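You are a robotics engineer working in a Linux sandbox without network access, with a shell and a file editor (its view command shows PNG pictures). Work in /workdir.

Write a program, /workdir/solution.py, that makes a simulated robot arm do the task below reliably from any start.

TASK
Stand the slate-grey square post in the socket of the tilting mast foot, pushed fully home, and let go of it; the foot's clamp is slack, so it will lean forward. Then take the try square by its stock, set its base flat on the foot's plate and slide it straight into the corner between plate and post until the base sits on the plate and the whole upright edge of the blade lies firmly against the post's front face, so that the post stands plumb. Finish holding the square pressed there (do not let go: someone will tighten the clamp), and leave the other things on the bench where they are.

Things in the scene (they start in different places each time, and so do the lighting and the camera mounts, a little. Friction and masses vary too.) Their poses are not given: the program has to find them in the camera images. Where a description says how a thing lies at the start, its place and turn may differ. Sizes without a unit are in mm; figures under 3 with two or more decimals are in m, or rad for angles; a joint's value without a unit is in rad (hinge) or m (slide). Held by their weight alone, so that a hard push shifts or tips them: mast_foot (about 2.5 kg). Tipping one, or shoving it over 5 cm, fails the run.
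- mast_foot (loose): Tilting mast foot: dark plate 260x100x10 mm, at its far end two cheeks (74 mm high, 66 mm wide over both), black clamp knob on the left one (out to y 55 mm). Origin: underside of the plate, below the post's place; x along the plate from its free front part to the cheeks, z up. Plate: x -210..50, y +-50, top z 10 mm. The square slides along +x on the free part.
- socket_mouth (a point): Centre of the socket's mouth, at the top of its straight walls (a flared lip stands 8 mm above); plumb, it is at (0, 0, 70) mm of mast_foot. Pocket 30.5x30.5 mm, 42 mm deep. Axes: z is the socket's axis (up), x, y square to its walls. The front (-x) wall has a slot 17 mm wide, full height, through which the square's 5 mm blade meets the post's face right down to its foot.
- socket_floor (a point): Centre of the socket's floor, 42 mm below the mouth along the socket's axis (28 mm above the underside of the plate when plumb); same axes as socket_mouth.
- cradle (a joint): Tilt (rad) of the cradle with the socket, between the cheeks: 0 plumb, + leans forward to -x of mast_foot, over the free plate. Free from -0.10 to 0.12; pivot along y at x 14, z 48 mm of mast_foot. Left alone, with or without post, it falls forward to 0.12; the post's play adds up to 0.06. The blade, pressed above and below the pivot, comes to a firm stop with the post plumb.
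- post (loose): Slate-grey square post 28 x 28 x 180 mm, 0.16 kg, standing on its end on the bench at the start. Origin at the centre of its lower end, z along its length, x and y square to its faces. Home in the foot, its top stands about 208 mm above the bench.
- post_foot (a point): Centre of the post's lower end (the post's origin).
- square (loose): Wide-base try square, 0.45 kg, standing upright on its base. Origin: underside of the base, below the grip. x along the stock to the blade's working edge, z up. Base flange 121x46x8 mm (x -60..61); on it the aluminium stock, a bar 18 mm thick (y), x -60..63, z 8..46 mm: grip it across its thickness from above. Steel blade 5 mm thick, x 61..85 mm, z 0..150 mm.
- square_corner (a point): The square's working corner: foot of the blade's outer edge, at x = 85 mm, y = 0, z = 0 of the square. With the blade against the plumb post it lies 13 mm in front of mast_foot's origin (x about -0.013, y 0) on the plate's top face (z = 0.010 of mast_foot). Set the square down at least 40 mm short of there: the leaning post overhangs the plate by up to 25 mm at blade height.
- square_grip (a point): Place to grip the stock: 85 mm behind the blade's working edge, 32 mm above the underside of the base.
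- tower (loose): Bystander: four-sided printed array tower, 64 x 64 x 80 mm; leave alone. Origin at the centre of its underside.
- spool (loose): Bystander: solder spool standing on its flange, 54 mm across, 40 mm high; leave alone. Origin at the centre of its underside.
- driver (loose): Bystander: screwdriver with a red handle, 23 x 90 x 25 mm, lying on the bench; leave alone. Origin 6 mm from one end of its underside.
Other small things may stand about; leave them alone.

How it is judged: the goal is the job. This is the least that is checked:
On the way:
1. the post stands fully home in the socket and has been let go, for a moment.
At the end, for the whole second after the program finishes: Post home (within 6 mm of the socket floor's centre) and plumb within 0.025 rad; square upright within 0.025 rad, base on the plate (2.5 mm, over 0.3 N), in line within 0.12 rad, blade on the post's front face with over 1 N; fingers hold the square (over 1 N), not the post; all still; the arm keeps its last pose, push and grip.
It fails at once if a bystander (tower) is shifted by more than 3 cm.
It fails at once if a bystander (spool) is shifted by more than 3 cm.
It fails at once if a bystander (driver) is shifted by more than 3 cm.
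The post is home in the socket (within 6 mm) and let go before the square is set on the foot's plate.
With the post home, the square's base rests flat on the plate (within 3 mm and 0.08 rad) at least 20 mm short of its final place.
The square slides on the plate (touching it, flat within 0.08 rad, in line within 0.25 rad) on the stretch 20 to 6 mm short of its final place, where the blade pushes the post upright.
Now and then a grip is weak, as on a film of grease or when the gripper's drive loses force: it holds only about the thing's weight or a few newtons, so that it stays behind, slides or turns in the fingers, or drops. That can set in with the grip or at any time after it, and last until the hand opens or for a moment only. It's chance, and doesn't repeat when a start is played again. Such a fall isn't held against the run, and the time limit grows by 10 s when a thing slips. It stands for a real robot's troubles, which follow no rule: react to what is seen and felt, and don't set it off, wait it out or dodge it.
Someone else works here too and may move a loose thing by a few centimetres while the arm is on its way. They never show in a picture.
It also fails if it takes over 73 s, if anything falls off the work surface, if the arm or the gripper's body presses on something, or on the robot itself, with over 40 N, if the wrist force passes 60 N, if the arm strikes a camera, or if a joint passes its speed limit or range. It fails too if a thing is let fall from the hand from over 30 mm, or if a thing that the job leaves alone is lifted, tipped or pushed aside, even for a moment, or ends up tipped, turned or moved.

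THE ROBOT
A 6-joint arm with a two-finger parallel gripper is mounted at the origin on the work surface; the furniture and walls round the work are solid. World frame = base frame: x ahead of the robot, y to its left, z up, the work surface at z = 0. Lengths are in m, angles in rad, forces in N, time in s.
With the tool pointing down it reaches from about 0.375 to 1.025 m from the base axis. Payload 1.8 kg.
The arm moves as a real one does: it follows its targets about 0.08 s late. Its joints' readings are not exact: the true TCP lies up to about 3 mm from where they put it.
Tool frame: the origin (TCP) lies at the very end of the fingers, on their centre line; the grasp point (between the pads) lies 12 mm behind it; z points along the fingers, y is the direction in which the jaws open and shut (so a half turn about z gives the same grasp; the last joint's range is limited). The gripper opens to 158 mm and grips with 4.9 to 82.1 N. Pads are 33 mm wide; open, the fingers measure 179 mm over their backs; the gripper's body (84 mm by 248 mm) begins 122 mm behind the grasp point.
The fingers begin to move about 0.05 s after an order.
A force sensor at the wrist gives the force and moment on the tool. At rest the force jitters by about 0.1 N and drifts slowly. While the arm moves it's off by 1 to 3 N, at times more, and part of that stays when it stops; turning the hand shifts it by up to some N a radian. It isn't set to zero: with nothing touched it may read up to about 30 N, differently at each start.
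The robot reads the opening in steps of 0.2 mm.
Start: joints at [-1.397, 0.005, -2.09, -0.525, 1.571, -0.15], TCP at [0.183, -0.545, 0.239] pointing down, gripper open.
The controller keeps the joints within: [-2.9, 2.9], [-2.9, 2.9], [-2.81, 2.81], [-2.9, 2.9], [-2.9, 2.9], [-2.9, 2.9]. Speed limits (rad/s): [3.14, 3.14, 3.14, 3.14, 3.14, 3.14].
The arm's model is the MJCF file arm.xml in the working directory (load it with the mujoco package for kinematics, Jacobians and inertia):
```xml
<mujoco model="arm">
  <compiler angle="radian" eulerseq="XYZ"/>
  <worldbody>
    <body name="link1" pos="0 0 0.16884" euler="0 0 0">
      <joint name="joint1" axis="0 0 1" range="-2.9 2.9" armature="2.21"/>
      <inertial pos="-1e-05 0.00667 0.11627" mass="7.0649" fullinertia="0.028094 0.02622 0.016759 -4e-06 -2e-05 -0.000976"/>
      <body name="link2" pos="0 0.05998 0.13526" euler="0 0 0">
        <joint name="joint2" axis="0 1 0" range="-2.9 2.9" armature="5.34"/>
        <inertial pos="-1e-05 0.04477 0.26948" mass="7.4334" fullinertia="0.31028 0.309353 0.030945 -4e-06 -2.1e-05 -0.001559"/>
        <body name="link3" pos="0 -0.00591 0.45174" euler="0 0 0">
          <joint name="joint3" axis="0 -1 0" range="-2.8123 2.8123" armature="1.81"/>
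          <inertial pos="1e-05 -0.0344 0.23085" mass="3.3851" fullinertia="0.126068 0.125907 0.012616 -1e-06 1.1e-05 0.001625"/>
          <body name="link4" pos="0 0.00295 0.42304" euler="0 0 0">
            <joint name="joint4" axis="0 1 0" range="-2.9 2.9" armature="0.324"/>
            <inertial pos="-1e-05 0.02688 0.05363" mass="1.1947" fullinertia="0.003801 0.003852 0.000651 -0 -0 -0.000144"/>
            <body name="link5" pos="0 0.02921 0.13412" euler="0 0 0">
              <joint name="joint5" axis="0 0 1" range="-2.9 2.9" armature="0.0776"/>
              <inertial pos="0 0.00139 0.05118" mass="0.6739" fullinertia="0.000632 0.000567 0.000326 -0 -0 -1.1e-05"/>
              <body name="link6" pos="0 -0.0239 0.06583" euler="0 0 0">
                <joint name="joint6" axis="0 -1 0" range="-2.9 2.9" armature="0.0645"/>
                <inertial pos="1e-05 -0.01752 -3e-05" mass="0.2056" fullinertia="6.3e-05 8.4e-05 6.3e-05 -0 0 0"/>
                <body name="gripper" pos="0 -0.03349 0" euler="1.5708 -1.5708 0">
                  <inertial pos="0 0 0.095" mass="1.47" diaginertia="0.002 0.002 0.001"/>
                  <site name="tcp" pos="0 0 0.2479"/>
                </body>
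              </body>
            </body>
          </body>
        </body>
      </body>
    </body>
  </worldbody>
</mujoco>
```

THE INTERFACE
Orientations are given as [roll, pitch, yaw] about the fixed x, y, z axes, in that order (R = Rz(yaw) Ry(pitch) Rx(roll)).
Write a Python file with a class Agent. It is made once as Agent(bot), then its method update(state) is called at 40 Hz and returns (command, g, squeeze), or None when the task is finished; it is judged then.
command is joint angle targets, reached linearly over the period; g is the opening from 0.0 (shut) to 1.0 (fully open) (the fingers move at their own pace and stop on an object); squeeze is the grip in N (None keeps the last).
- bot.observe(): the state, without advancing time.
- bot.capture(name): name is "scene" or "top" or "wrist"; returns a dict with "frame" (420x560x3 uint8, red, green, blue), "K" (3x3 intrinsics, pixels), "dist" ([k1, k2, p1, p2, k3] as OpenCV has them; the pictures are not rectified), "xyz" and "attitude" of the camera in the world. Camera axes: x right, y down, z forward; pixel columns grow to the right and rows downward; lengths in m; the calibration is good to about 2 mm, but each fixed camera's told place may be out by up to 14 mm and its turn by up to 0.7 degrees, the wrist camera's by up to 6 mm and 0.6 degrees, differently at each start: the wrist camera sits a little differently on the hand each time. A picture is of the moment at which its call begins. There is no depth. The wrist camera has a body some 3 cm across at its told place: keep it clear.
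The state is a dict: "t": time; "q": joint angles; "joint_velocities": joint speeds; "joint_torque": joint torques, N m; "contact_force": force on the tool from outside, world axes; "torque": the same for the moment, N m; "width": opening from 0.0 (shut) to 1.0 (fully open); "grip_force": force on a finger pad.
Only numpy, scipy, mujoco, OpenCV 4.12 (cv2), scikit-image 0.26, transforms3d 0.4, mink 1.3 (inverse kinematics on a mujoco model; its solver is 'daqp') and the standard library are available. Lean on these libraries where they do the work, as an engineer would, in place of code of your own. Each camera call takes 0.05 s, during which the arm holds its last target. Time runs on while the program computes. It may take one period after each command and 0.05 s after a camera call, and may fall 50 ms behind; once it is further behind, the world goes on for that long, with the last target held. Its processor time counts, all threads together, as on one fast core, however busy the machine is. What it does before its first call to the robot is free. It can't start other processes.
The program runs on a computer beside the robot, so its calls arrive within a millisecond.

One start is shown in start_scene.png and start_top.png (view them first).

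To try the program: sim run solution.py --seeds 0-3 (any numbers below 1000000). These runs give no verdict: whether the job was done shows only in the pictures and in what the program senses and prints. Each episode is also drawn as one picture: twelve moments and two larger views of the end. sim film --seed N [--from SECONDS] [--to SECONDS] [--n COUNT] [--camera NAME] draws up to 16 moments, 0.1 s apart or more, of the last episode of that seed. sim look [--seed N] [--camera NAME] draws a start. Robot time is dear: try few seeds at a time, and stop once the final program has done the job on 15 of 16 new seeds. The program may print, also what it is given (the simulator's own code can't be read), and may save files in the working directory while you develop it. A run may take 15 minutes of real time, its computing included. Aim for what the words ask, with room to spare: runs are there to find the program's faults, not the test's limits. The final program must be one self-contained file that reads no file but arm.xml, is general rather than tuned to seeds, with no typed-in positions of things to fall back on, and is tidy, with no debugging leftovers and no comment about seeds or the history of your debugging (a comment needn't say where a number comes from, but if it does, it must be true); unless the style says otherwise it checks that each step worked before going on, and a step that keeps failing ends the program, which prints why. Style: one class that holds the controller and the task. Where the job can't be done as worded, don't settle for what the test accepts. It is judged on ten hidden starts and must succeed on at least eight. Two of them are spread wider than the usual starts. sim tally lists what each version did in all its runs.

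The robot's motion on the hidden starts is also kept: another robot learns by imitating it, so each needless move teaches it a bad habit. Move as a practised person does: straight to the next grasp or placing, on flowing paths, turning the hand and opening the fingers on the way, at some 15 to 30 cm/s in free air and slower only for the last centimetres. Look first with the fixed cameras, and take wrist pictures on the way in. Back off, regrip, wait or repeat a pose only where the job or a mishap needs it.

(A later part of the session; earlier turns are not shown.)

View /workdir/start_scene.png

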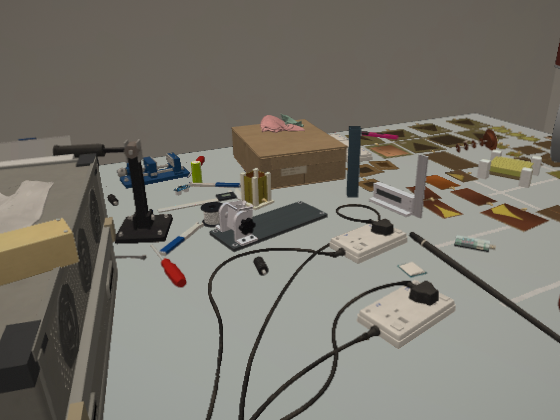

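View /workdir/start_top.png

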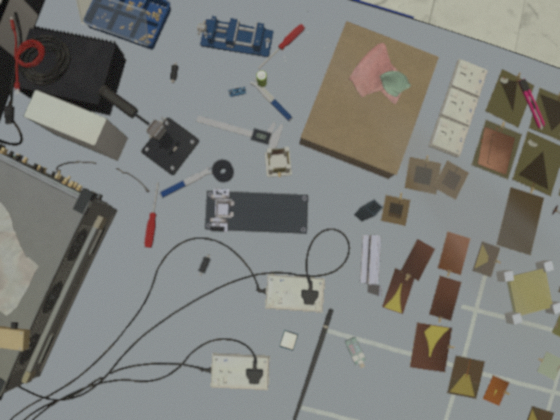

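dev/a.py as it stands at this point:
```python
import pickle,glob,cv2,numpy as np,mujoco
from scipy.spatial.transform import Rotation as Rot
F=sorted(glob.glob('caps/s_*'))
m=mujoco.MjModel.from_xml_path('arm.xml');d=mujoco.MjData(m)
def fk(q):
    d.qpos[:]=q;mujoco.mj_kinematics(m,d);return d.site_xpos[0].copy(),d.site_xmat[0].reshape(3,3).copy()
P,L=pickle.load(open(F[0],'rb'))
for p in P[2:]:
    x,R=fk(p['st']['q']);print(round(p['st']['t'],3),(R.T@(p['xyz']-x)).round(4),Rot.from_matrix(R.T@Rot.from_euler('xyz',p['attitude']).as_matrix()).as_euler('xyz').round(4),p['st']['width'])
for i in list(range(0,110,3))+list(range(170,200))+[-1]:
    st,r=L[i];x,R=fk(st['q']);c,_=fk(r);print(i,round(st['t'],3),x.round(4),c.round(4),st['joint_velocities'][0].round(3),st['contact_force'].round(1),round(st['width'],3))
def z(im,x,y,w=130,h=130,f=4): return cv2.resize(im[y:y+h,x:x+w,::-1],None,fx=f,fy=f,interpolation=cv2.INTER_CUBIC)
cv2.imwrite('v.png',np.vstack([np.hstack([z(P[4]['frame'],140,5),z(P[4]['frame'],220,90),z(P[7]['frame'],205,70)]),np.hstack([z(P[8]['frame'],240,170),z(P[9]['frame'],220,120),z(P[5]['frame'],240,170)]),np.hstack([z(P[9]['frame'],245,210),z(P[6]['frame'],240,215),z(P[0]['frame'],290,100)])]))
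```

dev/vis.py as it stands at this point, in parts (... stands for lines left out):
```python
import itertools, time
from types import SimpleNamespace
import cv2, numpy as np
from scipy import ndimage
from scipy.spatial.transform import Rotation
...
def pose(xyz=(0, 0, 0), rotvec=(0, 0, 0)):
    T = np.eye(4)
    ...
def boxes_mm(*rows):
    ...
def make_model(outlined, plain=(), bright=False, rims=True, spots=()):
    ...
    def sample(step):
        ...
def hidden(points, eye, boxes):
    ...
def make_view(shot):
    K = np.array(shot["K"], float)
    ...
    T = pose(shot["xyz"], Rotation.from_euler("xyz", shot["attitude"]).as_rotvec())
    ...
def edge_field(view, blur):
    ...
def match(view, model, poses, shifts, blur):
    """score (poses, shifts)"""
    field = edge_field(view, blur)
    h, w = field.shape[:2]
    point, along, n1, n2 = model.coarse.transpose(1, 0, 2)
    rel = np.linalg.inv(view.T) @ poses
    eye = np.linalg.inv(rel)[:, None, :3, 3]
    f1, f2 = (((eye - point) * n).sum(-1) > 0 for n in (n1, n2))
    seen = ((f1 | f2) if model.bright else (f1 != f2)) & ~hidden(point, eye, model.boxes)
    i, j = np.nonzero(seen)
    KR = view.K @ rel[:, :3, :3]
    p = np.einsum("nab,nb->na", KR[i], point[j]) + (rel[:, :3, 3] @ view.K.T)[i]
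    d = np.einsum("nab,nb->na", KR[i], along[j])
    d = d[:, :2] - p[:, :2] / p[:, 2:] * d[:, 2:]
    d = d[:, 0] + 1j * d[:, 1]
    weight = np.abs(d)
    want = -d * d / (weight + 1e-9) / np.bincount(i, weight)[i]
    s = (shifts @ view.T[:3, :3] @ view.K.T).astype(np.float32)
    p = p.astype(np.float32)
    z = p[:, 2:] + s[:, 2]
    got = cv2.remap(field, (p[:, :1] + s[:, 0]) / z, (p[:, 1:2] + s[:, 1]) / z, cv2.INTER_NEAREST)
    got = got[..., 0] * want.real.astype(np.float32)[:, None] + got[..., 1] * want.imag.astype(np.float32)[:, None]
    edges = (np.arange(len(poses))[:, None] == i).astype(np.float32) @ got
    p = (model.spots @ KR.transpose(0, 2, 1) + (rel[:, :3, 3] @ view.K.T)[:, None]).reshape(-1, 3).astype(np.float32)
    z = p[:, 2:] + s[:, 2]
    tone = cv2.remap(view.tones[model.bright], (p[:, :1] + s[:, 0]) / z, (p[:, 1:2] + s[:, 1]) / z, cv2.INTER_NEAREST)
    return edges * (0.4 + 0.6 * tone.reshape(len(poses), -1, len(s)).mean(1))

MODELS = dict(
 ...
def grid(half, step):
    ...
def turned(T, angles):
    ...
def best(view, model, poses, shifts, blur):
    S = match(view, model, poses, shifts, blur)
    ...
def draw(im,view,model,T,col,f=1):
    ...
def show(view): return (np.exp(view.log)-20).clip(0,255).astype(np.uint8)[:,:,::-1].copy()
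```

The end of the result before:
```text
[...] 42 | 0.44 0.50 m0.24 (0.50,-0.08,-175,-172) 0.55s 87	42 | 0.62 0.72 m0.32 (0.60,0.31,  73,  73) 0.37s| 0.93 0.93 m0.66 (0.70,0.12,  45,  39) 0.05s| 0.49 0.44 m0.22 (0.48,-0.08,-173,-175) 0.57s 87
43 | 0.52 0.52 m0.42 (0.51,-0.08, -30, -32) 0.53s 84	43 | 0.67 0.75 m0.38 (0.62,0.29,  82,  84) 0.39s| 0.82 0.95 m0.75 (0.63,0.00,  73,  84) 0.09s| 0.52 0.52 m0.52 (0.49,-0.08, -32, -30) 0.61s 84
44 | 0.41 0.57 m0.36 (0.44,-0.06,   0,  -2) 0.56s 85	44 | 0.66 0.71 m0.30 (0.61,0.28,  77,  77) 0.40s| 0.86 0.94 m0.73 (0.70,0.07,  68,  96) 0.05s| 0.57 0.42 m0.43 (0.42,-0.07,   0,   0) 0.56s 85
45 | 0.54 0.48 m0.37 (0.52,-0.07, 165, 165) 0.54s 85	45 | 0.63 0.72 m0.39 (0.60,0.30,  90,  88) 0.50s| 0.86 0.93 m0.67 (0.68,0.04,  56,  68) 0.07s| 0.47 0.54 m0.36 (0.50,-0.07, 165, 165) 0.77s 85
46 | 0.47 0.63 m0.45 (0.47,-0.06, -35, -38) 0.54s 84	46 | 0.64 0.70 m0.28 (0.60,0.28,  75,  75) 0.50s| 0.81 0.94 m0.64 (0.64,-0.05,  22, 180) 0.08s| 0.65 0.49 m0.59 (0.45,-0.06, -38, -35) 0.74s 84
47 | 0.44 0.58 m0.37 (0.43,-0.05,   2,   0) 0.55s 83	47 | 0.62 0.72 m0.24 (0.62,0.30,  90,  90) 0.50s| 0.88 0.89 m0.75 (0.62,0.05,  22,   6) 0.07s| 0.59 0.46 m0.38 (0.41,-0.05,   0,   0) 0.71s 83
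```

```bash
cd /workdir; cat > solution.py <<'E'
"""Stand the post in the mast foot, then hold it plumb with the try square.

Things are modelled as boxes. Their outlines are searched for in the fixed cameras' pictures and
then followed in the wrist camera's by a Kalman filter, which also learns how that camera sits.
The hand's path is a sum of overlapping smooth strokes; contacts are made under force control.
"""
import itertools
import time
from types import SimpleNamespace

import cv2
import mink
import mujoco
import numpy as np
from scipy.spatial.transform import Rotation

DT = 0.025                  # control period, s
FULL_OPENING = 0.158
PAD_SETBACK = 0.012         # from the TCP back to the grasp point
SPEED, TURN_RATE = 0.28, 1.3
UP = np.array([0.0, 0.0, 1.0])
DOWNWARD = np.diag([1.0, -1.0, -1.0])

POST_LENGTH, POST_WIDTH, POST_GRIP = 0.180, 0.028, 0.110
STOCK_WIDTH, STOCK_GRIP, BLADE_EDGE = 0.018, 0.032, 0.085
PIVOT, SOCKET_FLOOR = np.array([0.014, 0, 0.048]), np.array([0, 0, 0.028])
CRADLE_LEAN, POST_PLAY = 0.12, 0.06
SOCKET_DEPTH = 0.050        # from the top of the lip to the floor
PLATE_TOP, PLUMB_FACE = 0.010, -0.013
SLIDE = 0.047               # the square is set down this far short of its final place
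TRAVEL_HEIGHT = 0.235       # the fingertips clear the post, standing or home
SQUARE_LIFT = 0.050


class Mishap(Exception):
    """A step did not work; the message says why."""


# ---------------------------------------------------------------- geometry

def pose(xyz=(0, 0, 0), rotvec=(0, 0, 0)):
    T = np.eye(4)
    T[:3, :3] = Rotation.from_rotvec(rotvec).as_matrix()
    T[:3, 3] = xyz
    return T


def inv(T):
    return np.linalg.inv(T)


def apply(T, points):
    return np.asarray(points) @ T[:3, :3].T + T[:3, 3]


def heading(T):
    return np.arctan2(T[1, 0], T[0, 0])


def wrap(angle):
    return (angle + np.pi) % (2 * np.pi) - np.pi


def hand_pose(h):
    """The tool's pose for hand coordinates [x, y, z, yaw, tilt about x, tilt about y]."""
    T = pose(h[:3], (h[4], h[5], 0)) @ pose(rotvec=h[3] * UP)
    T[:3, :3] = T[:3, :3] @ DOWNWARD
    return T


def hand_coordinates(T):
    """The inverse of hand_pose, with the yaw that is nearest the middle of the wrist's range."""
    tilt = Rotation.align_vectors(-T[:3, 2], UP)[0]
    outward = np.arctan2(T[1, 3], T[0, 3])
    yaw = outward + wrap(heading(tilt.inv().as_matrix() @ T[:3, :3]) - outward)
    return np.r_[T[:3, 3], yaw, tilt.as_rotvec()[:2]]


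def progress(t, duration):
    """Share of a stroke done after t seconds: smooth ramps with a steady speed between."""
    ramp = min(0.45, duration / 2)
    def ramped(s):
        s = max(s, 0.0)
        return s - ramp / 2 if s > ramp else (s - ramp / np.pi * np.sin(np.pi * s / ramp)) / 2
    return min(1.0, (ramped(t) - ramped(t - duration + ramp)) / (duration - ramp))


def deadband(x, band):
    return x - np.clip(x, -band, band)


def grid(half, step):
    k = np.arange(-round(half / step), round(half / step) + 1) * step
    return np.array([(x, y, 0) for x in k for y in k])


def turned(T, angles, axis=UP):
    """Copies of the pose T, turned on the spot about an axis of the world."""
    poses = np.tile(T, (len(angles), 1, 1))
    poses[:, :3, :3] = Rotation.from_rotvec(np.outer(angles, axis)).as_matrix() @ T[:3, :3]
    return poses


# ---------------------------------------------------------------- models and pictures

def boxes_mm(rows):
    return np.array(rows, float).reshape(-1, 3, 2) / 1000


def edge_samples(boxes, step):
    """Rows of (point, direction, normal of one face, normal of the other) along the boxes' edges."""
    rows = []
    for box, along in itertools.product(boxes, range(3)):
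        a, b = (along + 1) % 3, (along + 2) % 3
        length = box[along, 1] - box[along, 0]
        n = max(1, round(length / step))
        for i, j, k in itertools.product((0, 1), (0, 1), range(n)):
            row = np.zeros((4, 3))
            row[0, [along, a, b]] = box[along, 0] + length * (k + 0.5) / n, box[a, i], box[b, j]
            row[1, along], row[2, a], row[3, b] = 1, 2 * i - 1, 2 * j - 1
            rows.append(row)
    return np.array(rows)


def make_thing(name, slot, exact, spots, span, yaws, rough=(), solid=(), bright=False, step=0.005):
    """A thing's model and state. Boxes are (x0, x1, y0, y1, z0, z1) in mm.

    exact boxes are measured, rough ones only help the search, solid ones only hide what is behind.
    At the spots the thing looks light (bright) or dark. Its looks repeat after a turn of span.
    T is its pose in the world or, while it is held, in the tool frame.
    """
    return SimpleNamespace(
        name=name, slot=slice(6 * slot, 6 * slot + 6), bright=bright, span=span, yaws=yaws,
        fine=edge_samples(boxes_mm(exact), step), coarse=edge_samples(boxes_mm([*exact, *rough]), 0.022),
        boxes=boxes_mm([*exact, *rough, *solid]), spots=np.array(spots) / 1000,
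        T=None, held=False, tracked=False)


def finger_boxes(opening):
    """What the fingers and the gripper's body hide, in the tool frame, with some margin."""
    y = 500 * opening
    finger = [(-19, 19, y - 2, y + 13, -40, 3), (-22, 22, y - 2, y + 24, -85, -35), (-26, 26, y - 2, y + 34, -135, -80)]
    other = [(x0, x1, -y1, -y0, z0, z1) for x0, x1, y0, y1, z0, z1 in finger]
    return boxes_mm([*finger, *other, (-20, 20, -125, 125, -200, -130)])


def hidden(points, eye, boxes):
    """Which of the points have one of the boxes between them and the eye."""
    ray = eye - points
    ray = np.where(np.abs(ray) < 1e-9, 1e-9, ray)
    out = np.zeros(ray.shape[:-1], bool)
    for box in boxes:
        near, far = 0.0, 1.0
        for k in range(3):
            a = (box[k, 0] + 3e-4 - points[..., k]) / ray[..., k]
            b = (box[k, 1] - 3e-4 - points[..., k]) / ray[..., k]
            near, far = np.maximum(near, np.minimum(a, b)), np.minimum(far, np.maximum(a, b))
        out |= near < far
    return out


def make_view(shot):
    K = np.array(shot["K"], float)
    image = cv2.undistort(shot["frame"], K, np.array(shot["dist"], float)).astype(np.float32)
    T = pose(shot["xyz"], Rotation.from_euler("xyz", shot["attitude"]).as_rotvec())
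    return SimpleNamespace(K=K, told=T, T=T, image=image, grey=cv2.cvtColor(image, cv2.COLOR_RGB2GRAY), cues=None)


def search_cues(view):
    """Maps for the search: edge direction (as a doubled angle) at two blurs, and light and dark tone."""
    if view.cues is None:
        log = np.log(view.image + 20)
        gx = cv2.Sobel(log, cv2.CV_32F, 1, 0, scale=1 / 8)
        gy = cv2.Sobel(log, cv2.CV_32F, 0, 1, scale=1 / 8)
        mean = np.full((1, 3), 1 / 3, np.float32)
        xx, yy, xy = (cv2.transform(p, mean) for p in (gx * gx, gy * gy, gx * gy))
        strength = xx + yy + 0.03 ** 2
        edges = cv2.merge([(xx - yy) / strength, 2 * xy / strength])
        few = log[::6, ::6].reshape(-1, 3)
        bench = np.median(few[few.mean(1) > np.percentile(few.mean(1), 60)], axis=0)
        r, g, b = (plane - level for plane, level in zip(cv2.split(log), bench))
        light = np.clip(1.5 + (r + g + b) / 0.75, 0, 1)
        view.cues = SimpleNamespace(
            soft=cv2.GaussianBlur(edges, (0, 0), 1.4), sharp=cv2.GaussianBlur(edges, (0, 0), 0.7),
            light=light * np.clip(1.5 - (np.abs(r - g) + np.abs(g - b)) / 0.2, 0, 1),
            dark=(1 - light) * np.clip(1.5 - (r - b) / 0.15, 0, 1))
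    return view.cues


def best_match(view, thing, poses, shifts, sharp=False):
    """(score, pose) of the thing's best match with the picture, over all poses and world shifts."""
    cues = search_cues(view)
    s = (shifts @ view.T[:3, :3] @ view.K.T).astype(np.float32)
    def lookup(cue, p):
        p = p.astype(np.float32)
        z = np.maximum(p[:, 2:] + s[:, 2], 0.01)
        return cv2.remap(cue, (p[:, :1] + s[:, 0]) / z, (p[:, 1:2] + s[:, 1]) / z, cv2.INTER_NEAREST)

    point, along, n1, n2 = thing.coarse.transpose(1, 0, 2)
    rel = inv(view.T) @ poses
    eye = inv(rel)[:, None, :3, 3]
    front1, front2 = (((eye - point) * n).sum(-1) > 0 for n in (n1, n2))
    drawn = (front1 | front2) if thing.bright else (front1 != front2)
    i, j = np.nonzero(drawn & ~hidden(point, eye, thing.boxes))
    KR, Kt = view.K @ rel[:, :3, :3], rel[:, :3, 3] @ view.K.T
    p = np.einsum("nab,nb->na", KR[i], point[j]) + Kt[i]
    d = np.einsum("nab,nb->na", KR[i], along[j])
    d = (d[:, :2] - p[:, :2] / p[:, 2:] * d[:, 2:]) @ [1, 1j]
    wanted = (-d * d / (np.abs(d) + 1e-9) / np.bincount(i, np.abs(d))[i]).astype(np.complex64)[:, None]
    found = lookup(cues.sharp if sharp else cues.soft, p)
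    agreement = found[..., 0] * wanted.real + found[..., 1] * wanted.imag
    edges = (np.arange(len(poses))[:, None] == i).astype(np.float32) @ agreement
    spots = (thing.spots @ KR.transpose(0, 2, 1) + Kt[:, None]).reshape(-1, 3)
    tone = lookup(cues.light if thing.bright else cues.dark, spots).reshape(len(poses), -1, len(s)).mean(1)
    score = edges * (0.4 + 0.6 * tone)
    i, j = np.unravel_index(score.argmax(), score.shape)
    return score[i, j], pose(shifts[j]) @ poses[i]


def measure_edges(view, thing, camera, T, blockers, reach):
    """Find the thing's edges within reach (pixels) of where its pose T puts them.

    Returns per visible sample: the offset (NaN where no edge shows), its derivatives with respect
    to a twist of the camera and of the thing, and the model's axis along which the edge runs.
    """
    point, along, n1, n2 = thing.fine.transpose(1, 0, 2)
    rel = inv(camera) @ T
    eye = inv(rel)[:3, 3]
    facing1, facing2 = (((eye - point) * n).sum(1) for n in (n1, n2))
    top1, top2 = ((n @ T[2, :3] > 0.7) & (f > 0) for n, f in ((n1, facing1), (n2, facing2)))
    first = np.where(top1 | top2, top1, facing1 > facing2)[:, None]
    inward = -np.where(first, n2, n1)
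    outline = (facing1 > 0) != (facing2 > 0)
    rim = (top1 | top2) & ~outline
    brighter_inside = (top1 | top2) if thing.bright else rim
    X = apply(rel, point)
    uv = X[:, :2] / X[:, 2:] * view.K[0, 0] + view.K[:2, 2]
    keep = (outline | (rim & thing.bright)) & (X[:, 2] > 0.03)
    keep &= np.all((uv > 8) & (uv < np.array(view.grey.shape[::-1]) - 8), axis=1)
    keep &= ~hidden(point, eye, thing.boxes) & ~(uv[:, 1] > 330)
    for frame, boxes in blockers:
        keep &= ~hidden(apply(inv(frame) @ T, point), (inv(frame) @ camera)[:3, 3], boxes)
    if keep.sum() < 12:
        return None
    point, along, inward, X, uv, brighter_inside = (a[keep] for a in (point, along, inward, X, uv, brighter_inside))

    lens = np.zeros((len(X), 2, 3))
    lens[:, 0, 0] = lens[:, 1, 1] = 1
    lens[:, :, 2] = -X[:, :2] / X[:, 2:]
    lens *= view.K[0, 0] / X[:, 2, None, None]
    tangent, inside = (np.einsum("nab,nb->na", lens, v @ rel[:3, :3].T) for v in (along, inward))
    tangent /= np.linalg.norm(tangent, axis=1, keepdims=True) + 1e-9
    normal = tangent[:, ::-1] * [1, -1]
    normal *= np.where(((normal * inside).sum(1) > 0) == brighter_inside, 1, -1)[:, None]

    steps = np.arange(-reach - 1, reach + 1.1, 0.5)
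    line = uv[:, None] + steps[:, None] * normal[:, None]
    profile = sum(cv2.remap(view.grey, (line + k * tangent[:, None]).astype(np.float32), None, cv2.INTER_LINEAR)
                  for k in (-1, 0, 1)) / 3
    rise, steps = profile[:, 2:] - profile[:, :-2], steps[1:-1]
    before, here, after = rise[:, :-2], rise[:, 1:-1], rise[:, 2:]
    merit = np.where((here >= before) & (here > after) & (here > 4), np.sqrt(np.abs(here)), 0)
    merit = merit * np.exp(-(steps[1:-1] / reach) ** 2)
    at = np.arange(len(X)), merit.argmax(1)
    vertex = (after[at] - before[at]) / np.maximum(2 * here[at] - before[at] - after[at], 1e-6) / 4
    offset = np.where(merit[at] > 0, steps[1:-1][at[1]] + vertex, np.nan)

    g = np.einsum("na,nab->nb", normal, lens)
    g_thing = g @ rel[:3, :3]
    return SimpleNamespace(offset=offset, camera=-np.c_[g, np.cross(X, g)],
                           thing=np.c_[g_thing, np.cross(point, g_thing)], axis=along.argmax(1), uv=uv, normal=normal)


# ---------------------------------------------------------------- the agent

class Agent:
    def __init__(self, bot):
        cv2.setNumThreads(1)
        self.bot = bot
        self.arm = mink.Configuration(mujoco.MjModel.from_xml_path("arm.xml"))
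        self.reach = mink.FrameTask("tcp", "site", position_cost=1.0, orientation_cost=1.0)
        self.foot = make_thing(
            "foot", 1, [(-210, 50, -50, 50, 0, 10)],
            [(x, y, 10) for x in (-190, -140, -90, -45) for y in (-35, 35)], 2 * np.pi, 48,
            rough=[(-6, 34, 25, 33, 10, 74), (-6, 34, -33, -25, 10, 74)],
            solid=[(-28, 22, -23, 23, 20, 80), (-8, 36, -58, 58, 0, 17), (-4, 32, 33, 57, 30, 66)])
        self.post = make_thing(
            "post", 2, [(-14, 14, -14, 14, 0, 180)], [(0, 0, z) for z in range(10, 180, 30)],
            np.pi / 2, 4, step=0.0035)
        self.square = make_thing(
            "square", 3, [(-60, 61, -23, 23, 0, 8), (-60, 63, -9, 9, 8, 46), (61, 85, -2.5, 2.5, 0, 150)],
            [(x, y, z) for x in (-45, 0, 45) for y, z in ((0, 46), (18, 8), (-18, 8))], 2 * np.pi, 36,
            bright=True, step=0.004)
        self.things = self.foot, self.post, self.square
        self.mount = np.eye(4)      # the wrist camera's true frame in its told one
        self.covariance = np.diag(np.r_[[0.003] * 3, [0.006] * 3, np.ones(18)] ** 2)
        self.goal = self.joints = self.state = None
        self.strokes = []           # (start, duration, change of the hand coordinates)
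        self.clock = 0.0
        self.opening, self.squeeze = FULL_OPENING, 40.0
        self.task = self.job()

    # ------------------------------------------------------------ control

    def update(self, state):
        self.tick_began = time.process_time()
        self.state = state
        self.hand = self.tool_pose(state["q"])
        if self.goal is None:
            self.joints = np.array(state["q"])
            self.goal = hand_coordinates(self.hand)
        try:
            next(self.task)
        except StopIteration:
            return None
        except Mishap as mishap:
            print(f"Stopped: {mishap}")
            return None
        self.clock += DT
        self.strokes = [s for s in self.strokes if s[0] + s[1] > self.clock]
        return self.solve_joints(hand_pose(self.target())), self.opening / FULL_OPENING, self.squeeze

    def tool_pose(self, q):
        self.arm.update(np.array(q))
        return self.arm.get_transform_frame_to_world("tcp", "site").as_matrix()

    def solve_joints(self, T):
        self.arm.update(self.joints)
        self.reach.set_target(mink.SE3.from_matrix(T))
        for _ in range(2):
            self.arm.integrate_inplace(mink.solve_ik(self.arm, [self.reach], 1.0, "daqp", damping=1e-6), 1.0)
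        step = self.arm.q - self.joints
        self.joints = self.joints + step / max(1.0, np.abs(step).max() / 0.1)
        return self.joints

    def target(self):
        """The hand coordinates commanded now: the goal less what the strokes still have to cover."""
        return self.goal - sum(change * (1 - progress(self.clock - start, duration))
                               for start, duration, change in self.strokes)

    def time_left(self):
        return max([start + duration - self.clock for start, duration, _ in self.strokes], default=0.0)

    def move(self, goal, speed=SPEED, at_least=0.0, delay=0.0):
        """Add a stroke from the present goal to a new one; it blends with those under way."""
        change = goal - self.goal
        steady = max(np.linalg.norm(change[:3]) / speed, np.linalg.norm(change[3:]) / TURN_RATE)
        duration = max(steady + min(0.45, 0.2 + steady), at_least)
        self.strokes.append((self.clock + delay, duration, change))
        self.goal = np.array(goal)
        return duration

    def shifted(self, xyz):
        return self.goal + np.r_[xyz, 0, 0, 0]

    def halt(self):
        self.goal, self.strokes = self.target(), []

    def travel(self, until=0.0, guard=None):
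        """Follow the strokes until that many seconds of them are left; guard is a force limit."""
        tare = np.array(self.state["contact_force"])
        while self.time_left() > until:
            yield
            if guard and np.linalg.norm(self.state["contact_force"] - tare) > guard:
                self.goal, self.strokes = np.r_[self.hand[:3, 3], self.target()[3:]], []
                raise Mishap("the hand met something on its way")

    def pause(self, seconds):
        for _ in range(round(seconds / DT)):
            yield

    def breathe(self):
        """Let the controller run if this period's computing time is used up."""
        if time.process_time() - self.tick_began > 0.012:
            yield

    def width(self):
        return self.state["width"] * FULL_OPENING

    # ------------------------------------------------------------ perception

    def where(self, thing, hand=None):
        return (self.hand if hand is None else hand) @ thing.T if thing.held else thing.T

    def look(self):
        """Take a wrist picture in passing; the path is led before and after it to bridge the hold."""
        self.clock += DT
        yield
        view = make_view(self.bot.capture("wrist"))
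        view.hand, view.opening = self.hand, self.width()
        self.clock += DT
        yield
        return view

    def find(self, thing, views):
        """Search the arm's reach for a thing standing on the bench, in both fixed cameras."""
        turn = thing.span / thing.yaws
        candidates = []
        for x, y, _ in grid(1.0, 0.1):
            pixels = [view.K @ apply(inv(view.T), (x, y, 0)) for view in views]
            if 0.35 < np.hypot(x, y) < 1.0 and all(0 < u < 560 * w and 0 < v < 420 * w for u, v, w in pixels):
                poses = turned(pose((x, y, 0)), np.arange(thing.yaws) * turn)
                candidates.append(best_match(views[0], thing, poses, grid(0.05, 0.007)))
                yield from self.breathe()
        results = []
        for (_, start), flip in itertools.product(sorted(candidates, key=lambda c: -c[0])[:6], (0, np.pi)):
            matches = []
            for view, half in zip(views, (0.028, 0.056)):
                _, T = best_match(view, thing, turned(start, flip + np.arange(-1, 2) * turn / 2), grid(half, 0.005))
                matches.append(best_match(view, thing, turned(T, np.arange(-3, 4) * turn / 4), grid(0.009, 0.0023), True))
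            results.append((matches[0][0] + matches[1][0], matches[0][1], matches[1][1]))
            yield from self.breathe()
        score, first, second = max(results, key=lambda r: r[0])
        self.note("find", thing.name, score, first[:2, 3], second[:2, 3], heading(first), heading(second))
        if score < 0.55:
            raise Mishap(f"the fixed cameras do not show the {thing.name}")
        second[:3, 3] = (first[:3, 3] + second[:3, 3]) / 2
        thing.T, thing.held, thing.tracked = second, False, False

    def note(self, *a):
        pass

    def fit(self, view, thing, start, spread, fresh):
        """One iterated Kalman update of the thing's pose and the camera's mount from its edges.

        spread is the doubt added to the pose, or with fresh all the doubt about it. The update is
        kept, and True returned, only if the edges of every direction agree with it.
        """
        P = self.covariance.copy()
        if fresh:
            P[thing.slot] = P[:, thing.slot] = 0
        P[thing.slot, thing.slot] += np.diag(np.square(spread))
        prior = inv(P)
        blockers = [(view.hand, finger_boxes(view.opening))]
        blockers += [(self.where(t, view.hand), t.boxes) for t in self.things if t is not thing and t.T is not None]
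        def corrected(T, twist):
            return T @ pose(twist[:3], twist[3:])
        x = np.zeros(24)
        for reach in (5, 4, 3, 2.5, 2.5):
            T = corrected(start, x[thing.slot])
            edges = measure_edges(view, thing, view.told @ corrected(self.mount, x[:6]),
                                  view.hand @ T if thing.held else T, blockers, reach)
            if edges is None:
                self.note("fit", thing.name, "unseen")
                return False
            shown = np.isfinite(edges.offset)
            J = np.zeros((shown.sum(), 24))
            J[:, :6], J[:, thing.slot] = edges.camera[shown], edges.thing[shown]
            z = edges.offset[shown] + J @ x
            for _ in range(3):
                weight = 1 / (1 + ((z - J @ x) / (0.25 * reach)) ** 2)
                information = prior + J.T * weight @ J
                x = np.linalg.solve(information, J.T @ (weight * z))
            yield from self.breathe()
        agrees = np.abs(edges.offset) < 1.0
        shares = [agrees[edges.axis == k].mean() for k in range(3) if (edges.axis == k).sum() >= 5]
        good = len(shares) >= 2 and min(shares) > 0.35 and agrees.mean() > 0.55
        self.note("fit", thing.name, good, fresh, len(agrees), np.array(shares), 1000 * x[thing.slot][:3], x[thing.slot][3:], view, edges)
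        if good:
            self.covariance = inv(information)
            self.mount = corrected(self.mount, x[:6])
            for other in self.things:
                if other.T is not None:
                    other.T = corrected(start if other is thing else other.T, x[other.slot])
            thing.tracked = True
        return good

    def spot(self, view, thing):
        """Update a thing standing on the bench from a wrist picture; search if it is not in place."""
        if thing.tracked and (yield from self.fit(view, thing, thing.T, [1e-3, 1e-3, 5e-4, 1e-3, 1e-3, 4e-3], False)):
            return True
        view.T = view.told @ self.mount
        level = pose((*thing.T[:2, 3], 0), heading(thing.T) * UP)
        turns = np.arange(-4, 5) * min(thing.span / thing.yaws / 2, 0.18)
        matches = []
        for flip in (0, np.pi) if thing is self.square else (0,):
            for poses in np.array_split(turned(level, flip + turns), 3):
                matches.append(best_match(view, thing, poses, grid(0.06, 0.003)))
                yield from self.breathe()
        T = max(matches, key=lambda m: m[0])[1]
        score, T = best_match(view, thing, turned(T, turns / 4), grid(0.006, 0.001), True)
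        self.note("search", thing.name, score, T[:2, 3], heading(T))
        return (yield from self.fit(view, thing, T, [0.01, 0.01, 0.0015, 0.003, 0.003, 0.1], True))

    def check_held(self, view, thing):
        """Update a thing's pose in the hand from a wrist picture."""
        if not (yield from self.fit(view, thing, thing.T, [1e-3, 1e-4, 5e-4, 1e-3, 8e-3, 1e-3], False)):
            raise Mishap(f"the {thing.name} has slipped in the fingers")

    # ------------------------------------------------------------ the job

    def job(self):
        views = [make_view(self.bot.capture(name)) for name in ("scene", "top")]
        yield from self.find(self.post, views)
        self.opening = 0.08
        self.move(self.above(self.post_grasp()))
        yield from self.find(self.square, views)
        yield from self.find(self.foot, views)
        yield from self.pick(self.post, self.post_grasp, POST_WIDTH, 0.08)
        yield from self.stand_post()
        yield from self.pick(self.square, self.square_grasp, STOCK_WIDTH, 0.06)
        yield from self.set_square()
        yield from self.press_square()

    def above(self, h):
        return np.r_[h[:2], TRAVEL_HEIGHT, h[3:]]

    def post_grasp(self):
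        """Hand coordinates for gripping the standing post with the least turn, clear of the blade."""
        xyz = self.post.T[:3, 3] + (POST_GRIP - PAD_SETBACK) * UP
        def cost(h):
            crowded = False
            if self.square.T is not None:
                blade = apply(inv(hand_pose(h)) @ self.square.T, (BLADE_EDGE - 0.012, 0, 0.14))
                crowded = abs(blade[0]) < 0.05 and abs(blade[1]) < 0.1
            return abs(h[3] - preferred) + 2 * crowded
        preferred = self.goal[3] if self.strokes else np.arctan2(xyz[1], xyz[0]) - 0.4
        return min((hand_coordinates(hand_pose(np.r_[xyz, heading(self.post.T) + k * np.pi / 2, 0, 0]))
                    for k in range(4)), key=cost)

    def square_grasp(self):
        """Hand coordinates for gripping the stock, such that the wrist can also make the final turn."""
        xyz = self.square.T[:3, 3] + (STOCK_GRIP - PAD_SETBACK) * UP
        def cost(h):
            end = h[3] + wrap(heading(self.foot.T) - heading(self.square.T))
            bends = h[3] - np.arctan2(h[1], h[0]), end - np.arctan2(self.foot.T[1, 3], self.foot.T[0, 3])
            return abs(h[3] - self.goal[3]) + 10 * (np.abs(bends).max() > 2.65)
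        return min((hand_coordinates(hand_pose(np.r_[xyz, heading(self.square.T) + k * np.pi, 0, 0]))
                    for k in range(2)), key=cost)

    def pick(self, thing, grasp, thickness, opening):
        self.opening = opening
        if np.linalg.norm(self.goal - self.above(grasp())) > 1e-6:
            self.move(self.above(grasp()), at_least=self.time_left() if thing is self.post else 0)
        yield from self.travel(until=0.85)
        view = yield from self.look()
        if (yield from self.spot(view, thing)):
            self.move(self.above(grasp()), at_least=self.time_left())
        yield from self.travel(until=0.25)
        view = yield from self.look()
        if not (yield from self.spot(view, thing)):
            raise Mishap(f"the wrist camera does not show the {thing.name}")
        aside = np.linalg.norm(grasp()[:2] - self.goal[:2]) > 0.008
        self.move(self.above(grasp()))
        if aside:
            yield from self.travel(until=0.15)
        duration = self.move(grasp(), speed=0.2)
        yield from self.travel(until=0.55, guard=15)
        view = yield from self.look()
        if (yield from self.spot(view, thing)):
            self.move(grasp())
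        yield from self.travel(guard=15)
        yield from self.grip(thing, thickness)

    def grip(self, thing, thickness):
        self.opening, self.squeeze = 0.0, 40.0 if thing is self.post else 60.0
        widths = []
        while len(widths) < 8 or np.ptp(widths[-4:]) > 3e-4:
            widths.append(self.width())
            yield
        self.note("grip", self.width(), self.state["grip_force"])
        if abs(self.width() - thickness) > 0.004:
            raise Mishap(f"the fingers did not close on the {thing.name}")
        T = inv(self.hand) @ thing.T
        yaw = 0.0 if thing is self.post or T[0, 0] > 0 else np.pi
        thing.T, thing.held = hand_pose(np.r_[T[0, 3], 0, T[2, 3], yaw, 0, 0]), True
        self.covariance[thing.slot] = self.covariance[:, thing.slot] = 0
        self.covariance[thing.slot, thing.slot] = np.diag(np.square([2e-3, 5e-4, 1e-3, 3e-3, 5e-3, 5e-3]))

    def holding_at(self, thing, T):
        """Hand coordinates that put the held thing at pose T."""
        return hand_coordinates(T @ inv(thing.T))

    def socket(self, lean=CRADLE_LEAN):
        """Pose of the socket's floor with the cradle leaning forward."""
        return self.foot.T @ pose(PIVOT, (0, -lean, 0)) @ pose(SOCKET_FLOOR - PIVOT)

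    def in_socket(self, height):
        """Hand coordinates that hold the post on the socket's axis, the jaws along the plate."""
        options = [self.holding_at(self.post, self.socket() @ pose(height * UP, side * np.pi / 2 * UP)) for side in (-1, 1)]
        return min(options, key=lambda h: abs(h[3] - np.arctan2(h[1], h[0])))

    def stand_post(self):
        over = SOCKET_DEPTH + 0.022
        rise = self.in_socket(over)[2] - self.goal[2]
        lift = self.move(self.shifted(rise * UP), speed=0.2)
        self.move(self.in_socket(over), delay=0.55 * lift)
        yield from self.travel(until=self.time_left() - 0.6 * lift)
        view = yield from self.look()
        yield from self.check_held(view, self.post)
        for until in (0.8, 0.0):
            yield from self.travel(until)
            view = yield from self.look()
            yield from self.check_held(view, self.post)
            seen = yield from self.spot(view, self.foot)
            self.move(self.in_socket(over), at_least=self.time_left())
        if not seen:
            raise Mishap("the wrist camera does not show the foot")
        yield from self.travel(0.15)
        yield from self.insert()
        self.opening = 0.07
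        self.post.T, self.post.held = self.hand @ self.post.T, False
        while self.width() < 0.05:
            yield
        axis = self.socket()[:3, 2]
        self.move(self.shifted(axis * (TRAVEL_HEIGHT - self.goal[2])), speed=0.22)
        yield from self.travel(0.2)
        view = yield from self.look()
        start = self.socket() @ pose(rotvec=(0, -POST_PLAY / 2, 0))
        ok = yield from self.fit(view, self.post, start, [2e-3, 2e-3, 5e-3, 0.02, 0.03, 0.05], True)
        self.note("home", ok, inv(self.socket()) @ self.post.T)

    def insert(self):
        axis = self.socket()[:3, 2]
        tare = np.array(self.state["contact_force"])
        speed, firm = 0.0, 0
        for _ in range(round(6 / DT)):
            force = self.state["contact_force"] - tare
            push = force @ axis
            height = (inv(self.socket()) @ self.where(self.post))[2, 3]
            limit = np.interp(height, [0.007, 0.018, 0.036, 0.042, 0.052, 0.062], [0.008, 0.05, 0.05, 0.025, 0.025, 0.05])
            speed = min(speed + 0.01, limit * np.clip(1 - push / 9, -0.5, 1))
            give = 0.0008 * deadband(force - push * axis, 1.0)
            self.goal = self.shifted((give - speed * axis) * DT)
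            self.note("ins", 1000 * height, 1000 * (inv(self.socket()) @ self.where(self.post))[:2, 3], force, self.state["torque"], 1000 * (self.goal[:3] - self.hand[:3, 3]))
            firm = firm + 1 if push > 6 else 0
            if firm >= 4 and height < 0.004:
                return
            yield
        raise Mishap("the post does not go home")

    def on_plate(self, short, height=0.0):
        return self.holding_at(self.square, self.foot.T @ pose((PLUMB_FACE - BLADE_EDGE - short, 0, PLATE_TOP + height)))

    def set_square(self):
        lift = self.move(self.shifted(SQUARE_LIFT * UP), speed=0.2)
        over = SQUARE_LIFT - PLATE_TOP
        self.move(self.on_plate(SLIDE, over), speed=0.24, delay=0.6 * lift)
        yield from self.travel(until=self.time_left() - 0.7 * lift)
        view = yield from self.look()
        yield from self.check_held(view, self.square)
        for until in (0.8, 0.2):
            yield from self.travel(until)
            view = yield from self.look()
            yield from self.check_held(view, self.square)
            seen = yield from self.spot(view, self.foot)
            self.move(self.on_plate(SLIDE, over), at_least=self.time_left())
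        self.move(self.on_plate(SLIDE, 0.004), speed=0.12)
        yield from self.travel(guard=15)

    def press_square(self):
        yield from self.pause(0.1)
        tare, tare_m = np.array(self.state["contact_force"]), np.array(self.state["torque"])
        R = self.foot.T[:3, :3]
        down, firm, speed, drag = 0, 0, 0.0, 0.0
        for _ in range(round(10 / DT)):
            force = (self.state["contact_force"] - tare) @ R
            moment = (self.state["torque"] - tare_m) @ R
            corner = apply(inv(self.foot.T) @ self.where(self.square), (BLADE_EDGE, 0, 0))
            short = PLUMB_FACE - corner[0]
            sink = np.clip(0.0008 * (6 - force[2]), -0.01, 0.01)
            down += force[2] > 3
            if down > 6:
                if short > 0.028:
                    drag += 0.3 * (-force[0] - drag)
                limit = np.interp(short, [0.005, 0.018], [0.006, 0.04])
                speed = min(speed + 0.005, limit * np.clip(1 - (-force[0] - drag) / 6, -0.5, 1))
                firm = firm + 1 if -force[0] - drag > 4 and short < 0.005 else 0
            self.goal = self.shifted(R @ (speed, 0, -sink) * DT)
            self.note("prs", 1000 * short, 1000 * corner[1:], force, moment, drag, 1000 * (self.goal[:3] - self.hand[:3, 3]) @ R)
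            if firm > 20:
                return
            yield
        raise Mishap("the square does not come to a firm stop")
E
cat > dev/rec.py <<'E'

_Base = Agent
class _Bot:
    def __init__(s,b,a): s.b=b; s.a=a
    def observe(s): return s.b.observe()
    def capture(s,n):
        d=s.b.capture(n); s.a._pics.append((n,s.a.state['t'],d,s.a.hand,s.a.width())); return d
class Agent(_Base):
    def __init__(s,bot):
        s._pics=[];s._log=[];s._notes=[];s._id=time.time_ns()
        super().__init__(_Bot(bot,s))
    def note(s,*a):
        ex=None
        if a[0]=='fit' and isinstance(a[-1],SimpleNamespace): ex=(len(s._pics)-1,a[-1].uv,a[-1].normal,a[-1].offset); a=a[:-2]
        txt=' '.join(np.array2string(x,precision=3,suppress_small=True,max_line_width=200) if isinstance(x,np.ndarray) else f'{x:.3f}' if isinstance(x,(float,np.floating)) else str(x) for x in a)
        s._notes.append((s.state['t'],txt,ex))
    def update(s,st):
        try: r=super().update(st)
        except Exception:
            import traceback;traceback.print_exc();r=None
        s._log.append((st,s.target(),s.hand,s.opening))
        if r is None or 72.5<st['t']<72.6:
            import pickle
            pickle.dump((s._pics,s._log,s._notes,s.mount),open(f'runs/{s._id}.pkl','wb'));print('ID',s._id,'t',st['t'])
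        return r
E
cat > dev/go.sh <<'E'
#!/bin/bash
cd /workdir; mkdir -p runs; cat solution.py dev/rec.py $2 > try.py; sim run try.py --seeds $1 > last.txt
python - <<'P'
import re,os
for m in re.finditer(r'seed (\d+): (.*?)(?=\nseed |\Z)',open('last.txt').read(),re.S):
    i=re.search(r'ID (\d+)',m[2])
    if i: os.replace(f'runs/{i[1]}.pkl',f'runs/s{m[1]}.pkl')
P
grep -v -e 'printed:' -e 'drawn' last.txt | sed 's/(forces smoothed.*limit)//'; grep drawn last.txt | head -1
E
chmod +x dev/go.sh
cat > dev/show.py <<'E'
import sys,pickle,cv2,numpy as np
P,L,N,M=pickle.load(open(f'runs/s{sys.argv[1]}.pkl','rb'))
ev=int(sys.argv[2]) if len(sys.argv)>2 else 0;k=0
for t,x,e in N:
    if x[:3] in('ins','prs'):
        k+=1
        if not ev or k%ev: continue
    print(f'{t:.2f}',x)
print('mount',(M[:3,3]*1000).round(1),cv2.Rodrigues(M[:3,:3])[0].ravel().round(4))
ims=[]
for i,(n,t,d,h,w) in enumerate(P):
    if n!='wrist': continue
    im=cv2.undistort(d['frame'],np.array(d['K']),np.array(d['dist']))[:,:,::-1].copy()
    last={x.split()[1]:e for _,x,e in N if e and e[0]==i}
    for e in last.values():
        for (u,v),o in zip(e[1],e[3]): im[int(round(v)),int(round(u))]=(0,255,0) if abs(o)<1 else (0,0,255)
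    cv2.putText(im,f'{i} {t:.2f}',(5,340),0,.6,(255,255,255),1);ims.append(im[:350])
while len(ims)%4: ims.append(ims[0]*0)
cv2.imwrite('v.png',np.vstack([np.hstack(ims[i:i+4]) for i in range(0,len(ims),4)]))
E
dev/go.sh 0; python dev/show.py 0 2
```

```text
seed 0: ran (16.57 s)
  peaks : {'wrist_N': 7.6, 'joint_speed': 0.27}
    Stopped: the square has slipped in the fingers
    ID 1799213806882148115 t 15.275
1 run
seed 0 drawn, picture: /workdir/pics/film_7_0.png
0.23 find post 1.783 [ 0.651 -0.032] [ 0.676 -0.033] 1.178 1.473
1.05 find square 1.082 [ 0.517 -0.054] [ 0.54  -0.057] -0.218 -0.218
1.90 find foot 1.347 [0.604 0.286] [0.624 0.294] 1.211 1.211
2.48 search post 0.930 [ 0.664 -0.029] 1.428
2.48 fit post True True 134 [1. 1. 1.] [ 1.347 -1.35  -0.358] [ 0.    -0.     0.027]
3.05 fit post True False 134 [0.938 1.    1.   ] [-5.548 -1.867 -0.033] [-0.     0.    -0.005]
3.75 fit post True False 134 [1. 1. 1.] [-0.722 -0.561 -0.279] [-0.    -0.     0.015]
4.58 grip 0.028 39.787
5.25 fit post True False 36 [1. 1. 1.] [ 0.379 -0.088  0.029] [ 0.001  0.005 -0.   ]
5.97 fit post True False 35 [1. 1. 1.] [-0.166 -0.006 -0.063] [ 0.     0.004 -0.   ]
6.00 search foot 0.404 [0.628 0.343] 1.244
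6.03 fit foot False True 56 [0.755 0.   ] [-0.    -2.828  0.138] [ 0.     0.    -0.023]
6.78 fit post True False 36 [1. 1. 1.] [ 0.019 -0.001 -0.16 ] [ 0.     0.003 -0.   ]
6.80 search foot 0.593 [0.613 0.292] 1.227
6.80 fit foot True True 103 [1. 1.] [-0.021  0.269  0.831] [-0.     0.     0.005]
6.92 ins 72.061 [-2.655 -2.905] [ 0.128  0.195 -0.513] [-0.208  0.089  0.018] [-1.763  3.475 -0.492]
6.97 ins 71.970 [-2.071 -2.27 ] [ 0.2   -0.391 -0.32 ] [-0.236  0.105  0.007] [-1.302  2.892 -2.212]
7.03 ins 71.837 [-0.496 -1.582] [ 0.117 -0.134  0.079] [-0.158  0.133  0.023] [-0.968  1.555 -4.721]
7.08 ins 70.734 [ 0.914 -1.246] [0.057 0.856 1.139] [-0.037  0.106  0.028] [-0.937  0.349 -5.99 ]
7.12 ins 68.100 [ 0.79  -0.989] [0.143 0.576 0.934] [-0.098  0.081  0.01 ] [-0.722  0.293 -5.593]
7.17 ins 64.613 [-0.267 -0.226] [-0.045  0.169 -0.547] [-0.206  0.113  0.01 ] [ 0.061  0.799 -4.473]
7.22 ins 61.440 [-0.67   0.565] [ 0.042  0.137 -1.013] [-0.187  0.128  0.009] [ 0.732  0.809 -3.733]
7.28 ins 58.953 [-0.419  0.667] [ 0.199  0.186 -0.996] [-0.159  0.104  0.018] [ 0.74   0.535 -3.468]
7.33 ins 56.782 [-0.221  0.323] [ 0.704  0.18  -0.358] [-0.157  0.084  0.01 ] [ 0.412  0.447 -3.232]
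7.38 ins 54.660 [-0.229  0.171] [ 0.801  0.062 -0.513] [-0.177  0.088  0.014] [ 0.27   0.447 -2.761]
7.42 ins 52.692 [-0.241  0.287] [-0.068  0.222 -0.788] [-0.172  0.09  -0.   ] [ 0.337  0.359 -2.192]
7.47 ins 51.055 [-0.221  0.363] [ 0.3    0.228 -0.848] [-0.17   0.096  0.016] [ 0.378  0.275 -1.81 ]
7.53 ins 49.803 [-0.169  0.261] [ 0.408  0.268 -0.638] [-0.166  0.105  0.005] [ 0.292  0.264 -1.812]
7.58 ins 48.804 [-0.012  0.051] [ 0.464  0.322 -0.584] [-0.178  0.117  0.022] [ 0.108  0.229 -2.076]
7.62 ins 47.826 [ 0.186 -0.127] [ 0.268  0.328 -0.759] [-0.181  0.068  0.009] [-0.062  0.155 -2.365]
7.67 ins 46.706 [ 0.26  -0.198] [ 0.119  0.28  -0.301] [-0.166  0.109  0.013] [-0.125  0.131 -2.501]
7.72 ins 45.436 [ 0.206 -0.162] [ 0.021  0.284 -0.591] [-0.155  0.101  0.004] [-0.083  0.164 -2.476]
7.78 ins 44.116 [ 0.14  -0.083] [ 0.287  0.383 -0.44 ] [-0.168  0.092  0.011] [-0.009  0.187 -2.4  ]
7.83 ins 42.814 [ 0.108 -0.024] [ 0.308  0.267 -0.571] [-0.161  0.108  0.017] [ 0.043  0.192 -2.345]
7.88 ins 41.546 [ 0.101 -0.015] [ 0.415  0.475 -0.36 ] [-0.162  0.099  0.011] [ 0.053  0.199 -2.373]
7.92 ins 40.304 [ 0.112 -0.037] [ 0.265  0.472 -0.076] [-0.167  0.095  0.017] [ 0.045  0.231 -2.669]
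7.97 ins 39.032 [ 0.171 -0.101] [-0.099 -0.121 -0.371] [-0.177  0.104  0.016] [ 0.005  0.263 -3.2  ]
8.03 ins 37.600 [ 0.293 -0.21 ] [ 0.236  0.008 -0.305] [-0.152  0.098 -0.   ] [-0.081  0.271 -3.863]
8.07 ins 35.849 [ 0.366 -0.288] [ 0.492  0.605 -0.139] [-0.158  0.09   0.021] [-0.132  0.311 -4.535]
8.12 ins 33.704 [ 0.364 -0.281] [-0.063  0.191  0.117] [-0.163  0.095  0.005] [-0.114  0.348 -4.853]
8.18 ins 31.184 [ 0.305 -0.179] [ 0.007  0.426 -0.102] [-0.163  0.093  0.021] [-0.027  0.365 -4.827]
8.22 ins 28.446 [0.124 0.022] [-0.021  0.157  0.094] [-0.167  0.096  0.019] [ 0.157  0.424 -4.563]
8.28 ins 25.727 [-0.016  0.193] [ 0.313  0.133 -0.5  ] [-0.177  0.118 -0.002] [ 0.311  0.464 -4.332]
8.32 ins 23.155 [-0.038  0.238] [ 0.128 -0.793 -0.066] [-0.171  0.111  0.011] [ 0.344  0.461 -4.256]
8.38 ins 20.711 [0.041 0.176] [ 0.088 -0.348 -0.649] [-0.165  0.118  0.007] [ 0.277  0.42  -4.293]
8.43 ins 18.296 [0.117 0.1  ] [ 0.189 -0.096 -0.18 ] [-0.164  0.098  0.021] [ 0.201  0.392 -4.385]
8.47 ins 15.866 [0.161 0.056] [ 0.052 -0.128 -0.032] [-0.169  0.087  0.013] [ 0.148  0.345 -4.168]
8.53 ins 13.403 [0.166 0.091] [ 0.116  0.482 -0.616] [-0.16   0.093 -0.001] [ 0.141  0.251 -3.451]
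8.57 ins 11.048 [-0.001  0.286] [ 0.305 -0.042 -1.026] [-0.156  0.107  0.021] [ 0.285  0.209 -2.37 ]
8.62 ins 9.117 [-0.203  0.507] [ 0.165 -0.539 -1.215] [-0.195  0.103  0.002] [ 0.462  0.19  -1.316]
8.68 ins 7.849 [-0.218  0.55 ] [ 0.067 -0.127 -1.091] [-0.158  0.109 -0.001] [ 0.474  0.117 -0.666]
8.72 ins 7.191 [-0.059  0.39 ] [ 0.405  0.117 -0.55 ] [-0.165  0.116  0.025] [ 0.307  0.014 -0.487]
8.78 ins 6.915 [0.173 0.129] [ 0.818  0.033 -0.569] [-0.176  0.089  0.002] [ 0.059 -0.082 -0.634]
8.82 ins 6.744 [ 0.359 -0.083] [ 0.196  0.154 -0.515] [-0.143  0.106  0.007] [-0.136 -0.144 -0.88 ]
8.88 ins 6.509 [ 0.454 -0.176] [ 0.242 -0.02  -0.589] [-0.149  0.092  0.019] [-0.219 -0.175 -1.053]
8.93 ins 6.158 [ 0.458 -0.167] [ 0.117  0.045 -0.032] [-0.172  0.107  0.004] [-0.208 -0.174 -1.101]
8.97 ins 5.719 [ 0.402 -0.097] [ 0.213 -0.406 -0.204] [-0.179  0.11   0.011] [-0.139 -0.154 -1.057]
9.03 ins 5.251 [ 0.337 -0.027] [ 0.064 -0.132 -0.201] [-0.175  0.102  0.022] [-0.071 -0.128 -0.982]
9.07 ins 4.792 [0.295 0.024] [ 0.021 -0.194 -0.264] [-0.176  0.1    0.017] [-0.024 -0.116 -0.92 ]
9.12 ins 4.358 [0.275 0.044] [ 0.074  0.055 -0.088] [-0.175  0.098  0.008] [-0.005 -0.109 -0.884]
9.18 ins 3.933 [0.266 0.056] [ 0.054 -0.067 -0.18 ] [-0.18   0.089  0.012] [ 0.004 -0.107 -0.859]
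9.22 ins 3.509 [0.254 0.067] [-0.025 -0.235 -0.498] [-0.176  0.121  0.007] [ 0.014 -0.104 -0.834]
9.28 ins 3.086 [0.245 0.081] [0.173 0.186 0.036] [-0.163  0.101  0.008] [ 0.025 -0.103 -0.81 ]
9.32 ins 2.670 [0.238 0.093] [ 0.192  0.146 -0.199] [-0.157  0.106 -0.004] [ 0.034 -0.103 -0.793]
9.38 ins 2.249 [0.226 0.104] [ 0.375  0.139 -0.21 ] [-0.172  0.092  0.008] [ 0.044 -0.097 -0.772]
9.43 ins 1.842 [0.225 0.109] [ 0.171  0.097 -0.159] [-0.181  0.104 -0.002] [ 0.048 -0.099 -0.765]
9.47 ins 1.438 [0.224 0.114] [ 0.33  -0.003 -0.26 ] [-0.184  0.1    0.018] [ 0.052 -0.1   -0.76 ]
9.53 ins 1.038 [0.226 0.112] [ 0.344  0.023 -0.542] [-0.177  0.11   0.007] [ 0.049 -0.101 -0.76 ]
9.57 ins 0.634 [0.078 0.016] [ 0.302 -0.088 -0.499] [-0.179  0.102 -0.   ] [ 0.02   0.023 -0.744]
9.62 ins 0.230 [0.052 0.003] [ 0.462  0.072 -0.068] [-0.18   0.091  0.004] [ 0.014  0.052 -0.737]
9.68 ins -0.175 [0.05  0.004] [ 0.126 -0.411 -0.214] [-0.175  0.093  0.003] [ 0.015  0.051 -0.732]
9.72 ins -0.576 [0.068 0.021] [ 0.01  -0.129 -0.608] [-0.176  0.081  0.005] [ 0.025  0.03  -0.732]
9.78 ins -0.976 [0.068 0.022] [ 0.063 -0.2   -0.246] [-0.174  0.095  0.01 ] [ 0.025  0.032 -0.732]
9.82 ins -1.374 [0.06  0.014] [ 0.42  -0.243 -0.444] [-0.17   0.096 -0.001] [ 0.021  0.04  -0.734]
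9.88 ins -1.776 [0.067 0.019] [ 0.172  0.019 -0.304] [-0.16   0.108  0.017] [ 0.023  0.034 -0.732]
9.93 ins -2.101 [ 0.123 -0.08 ] [-0.047 -0.362  1.437] [-0.213  0.22   0.021] [-0.06   0.022 -0.78 ]
9.97 ins -2.072 [ 0.385 -0.473] [-0.43  -0.416  1.646] [-0.213  0.216  0.014] [-0.414 -0.031 -1.161]
10.03 ins -2.157 [ 0.528 -0.764] [-1.039 -0.782  2.956] [-0.331  0.495  0.038] [-0.665 -0.047 -1.361]
10.07 ins -2.189 [ 0.666 -0.999] [-1.734 -1.108  4.809] [-0.402  0.669  0.088] [-0.887 -0.071 -1.547]
10.12 ins -2.227 [ 0.762 -1.199] [-1.973 -1.133  5.767] [-0.426  0.888  0.11 ] [-1.088 -0.086 -1.659]
10.18 ins -2.260 [ 0.831 -1.339] [-2.323 -1.58   7.03 ] [-0.493  1.02   0.107] [-1.249 -0.102 -1.723]
10.22 ins -2.280 [ 0.867 -1.415] [-2.746 -1.64   8.357] [-0.516  1.086  0.112] [-1.35  -0.103 -1.738]
11.28 fit post True True 86 [0.625 1.    0.814] [-0.389  0.412 -3.005] [ 0.001 -0.008  0.001]
11.28 home True [[ 0.999 -0.001 -0.038 -0.   ]
 [ 0.001  1.    -0.001  0.001]
 [ 0.038  0.001  0.999 -0.003]
 [ 0.     0.     0.     1.   ]]
12.22 search square 0.745 [ 0.534 -0.057] -0.218
12.25 fit square True True 269 [0.941 0.696 0.934] [ 0.072 -0.643 -0.512] [-0.    -0.001 -0.008]
12.78 fit square True False 305 [0.87  0.889 0.962] [-0.12   1.856 -0.089] [-0.001  0.001 -0.001]
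13.88 fit square True False 276 [0.882 1.    0.987] [ 0.099  0.25  -0.427] [ 0.001  0.001 -0.001]
14.68 grip 0.018 59.952
15.28 fit square False False 149 [0.232 0.143 0.591] [ 1.051 -0.525 -0.329] [-0.005 -0.006  0.004]
mount [-0.8 -2.9 -2.1] [0.0038 0.0052 0.0018]
```

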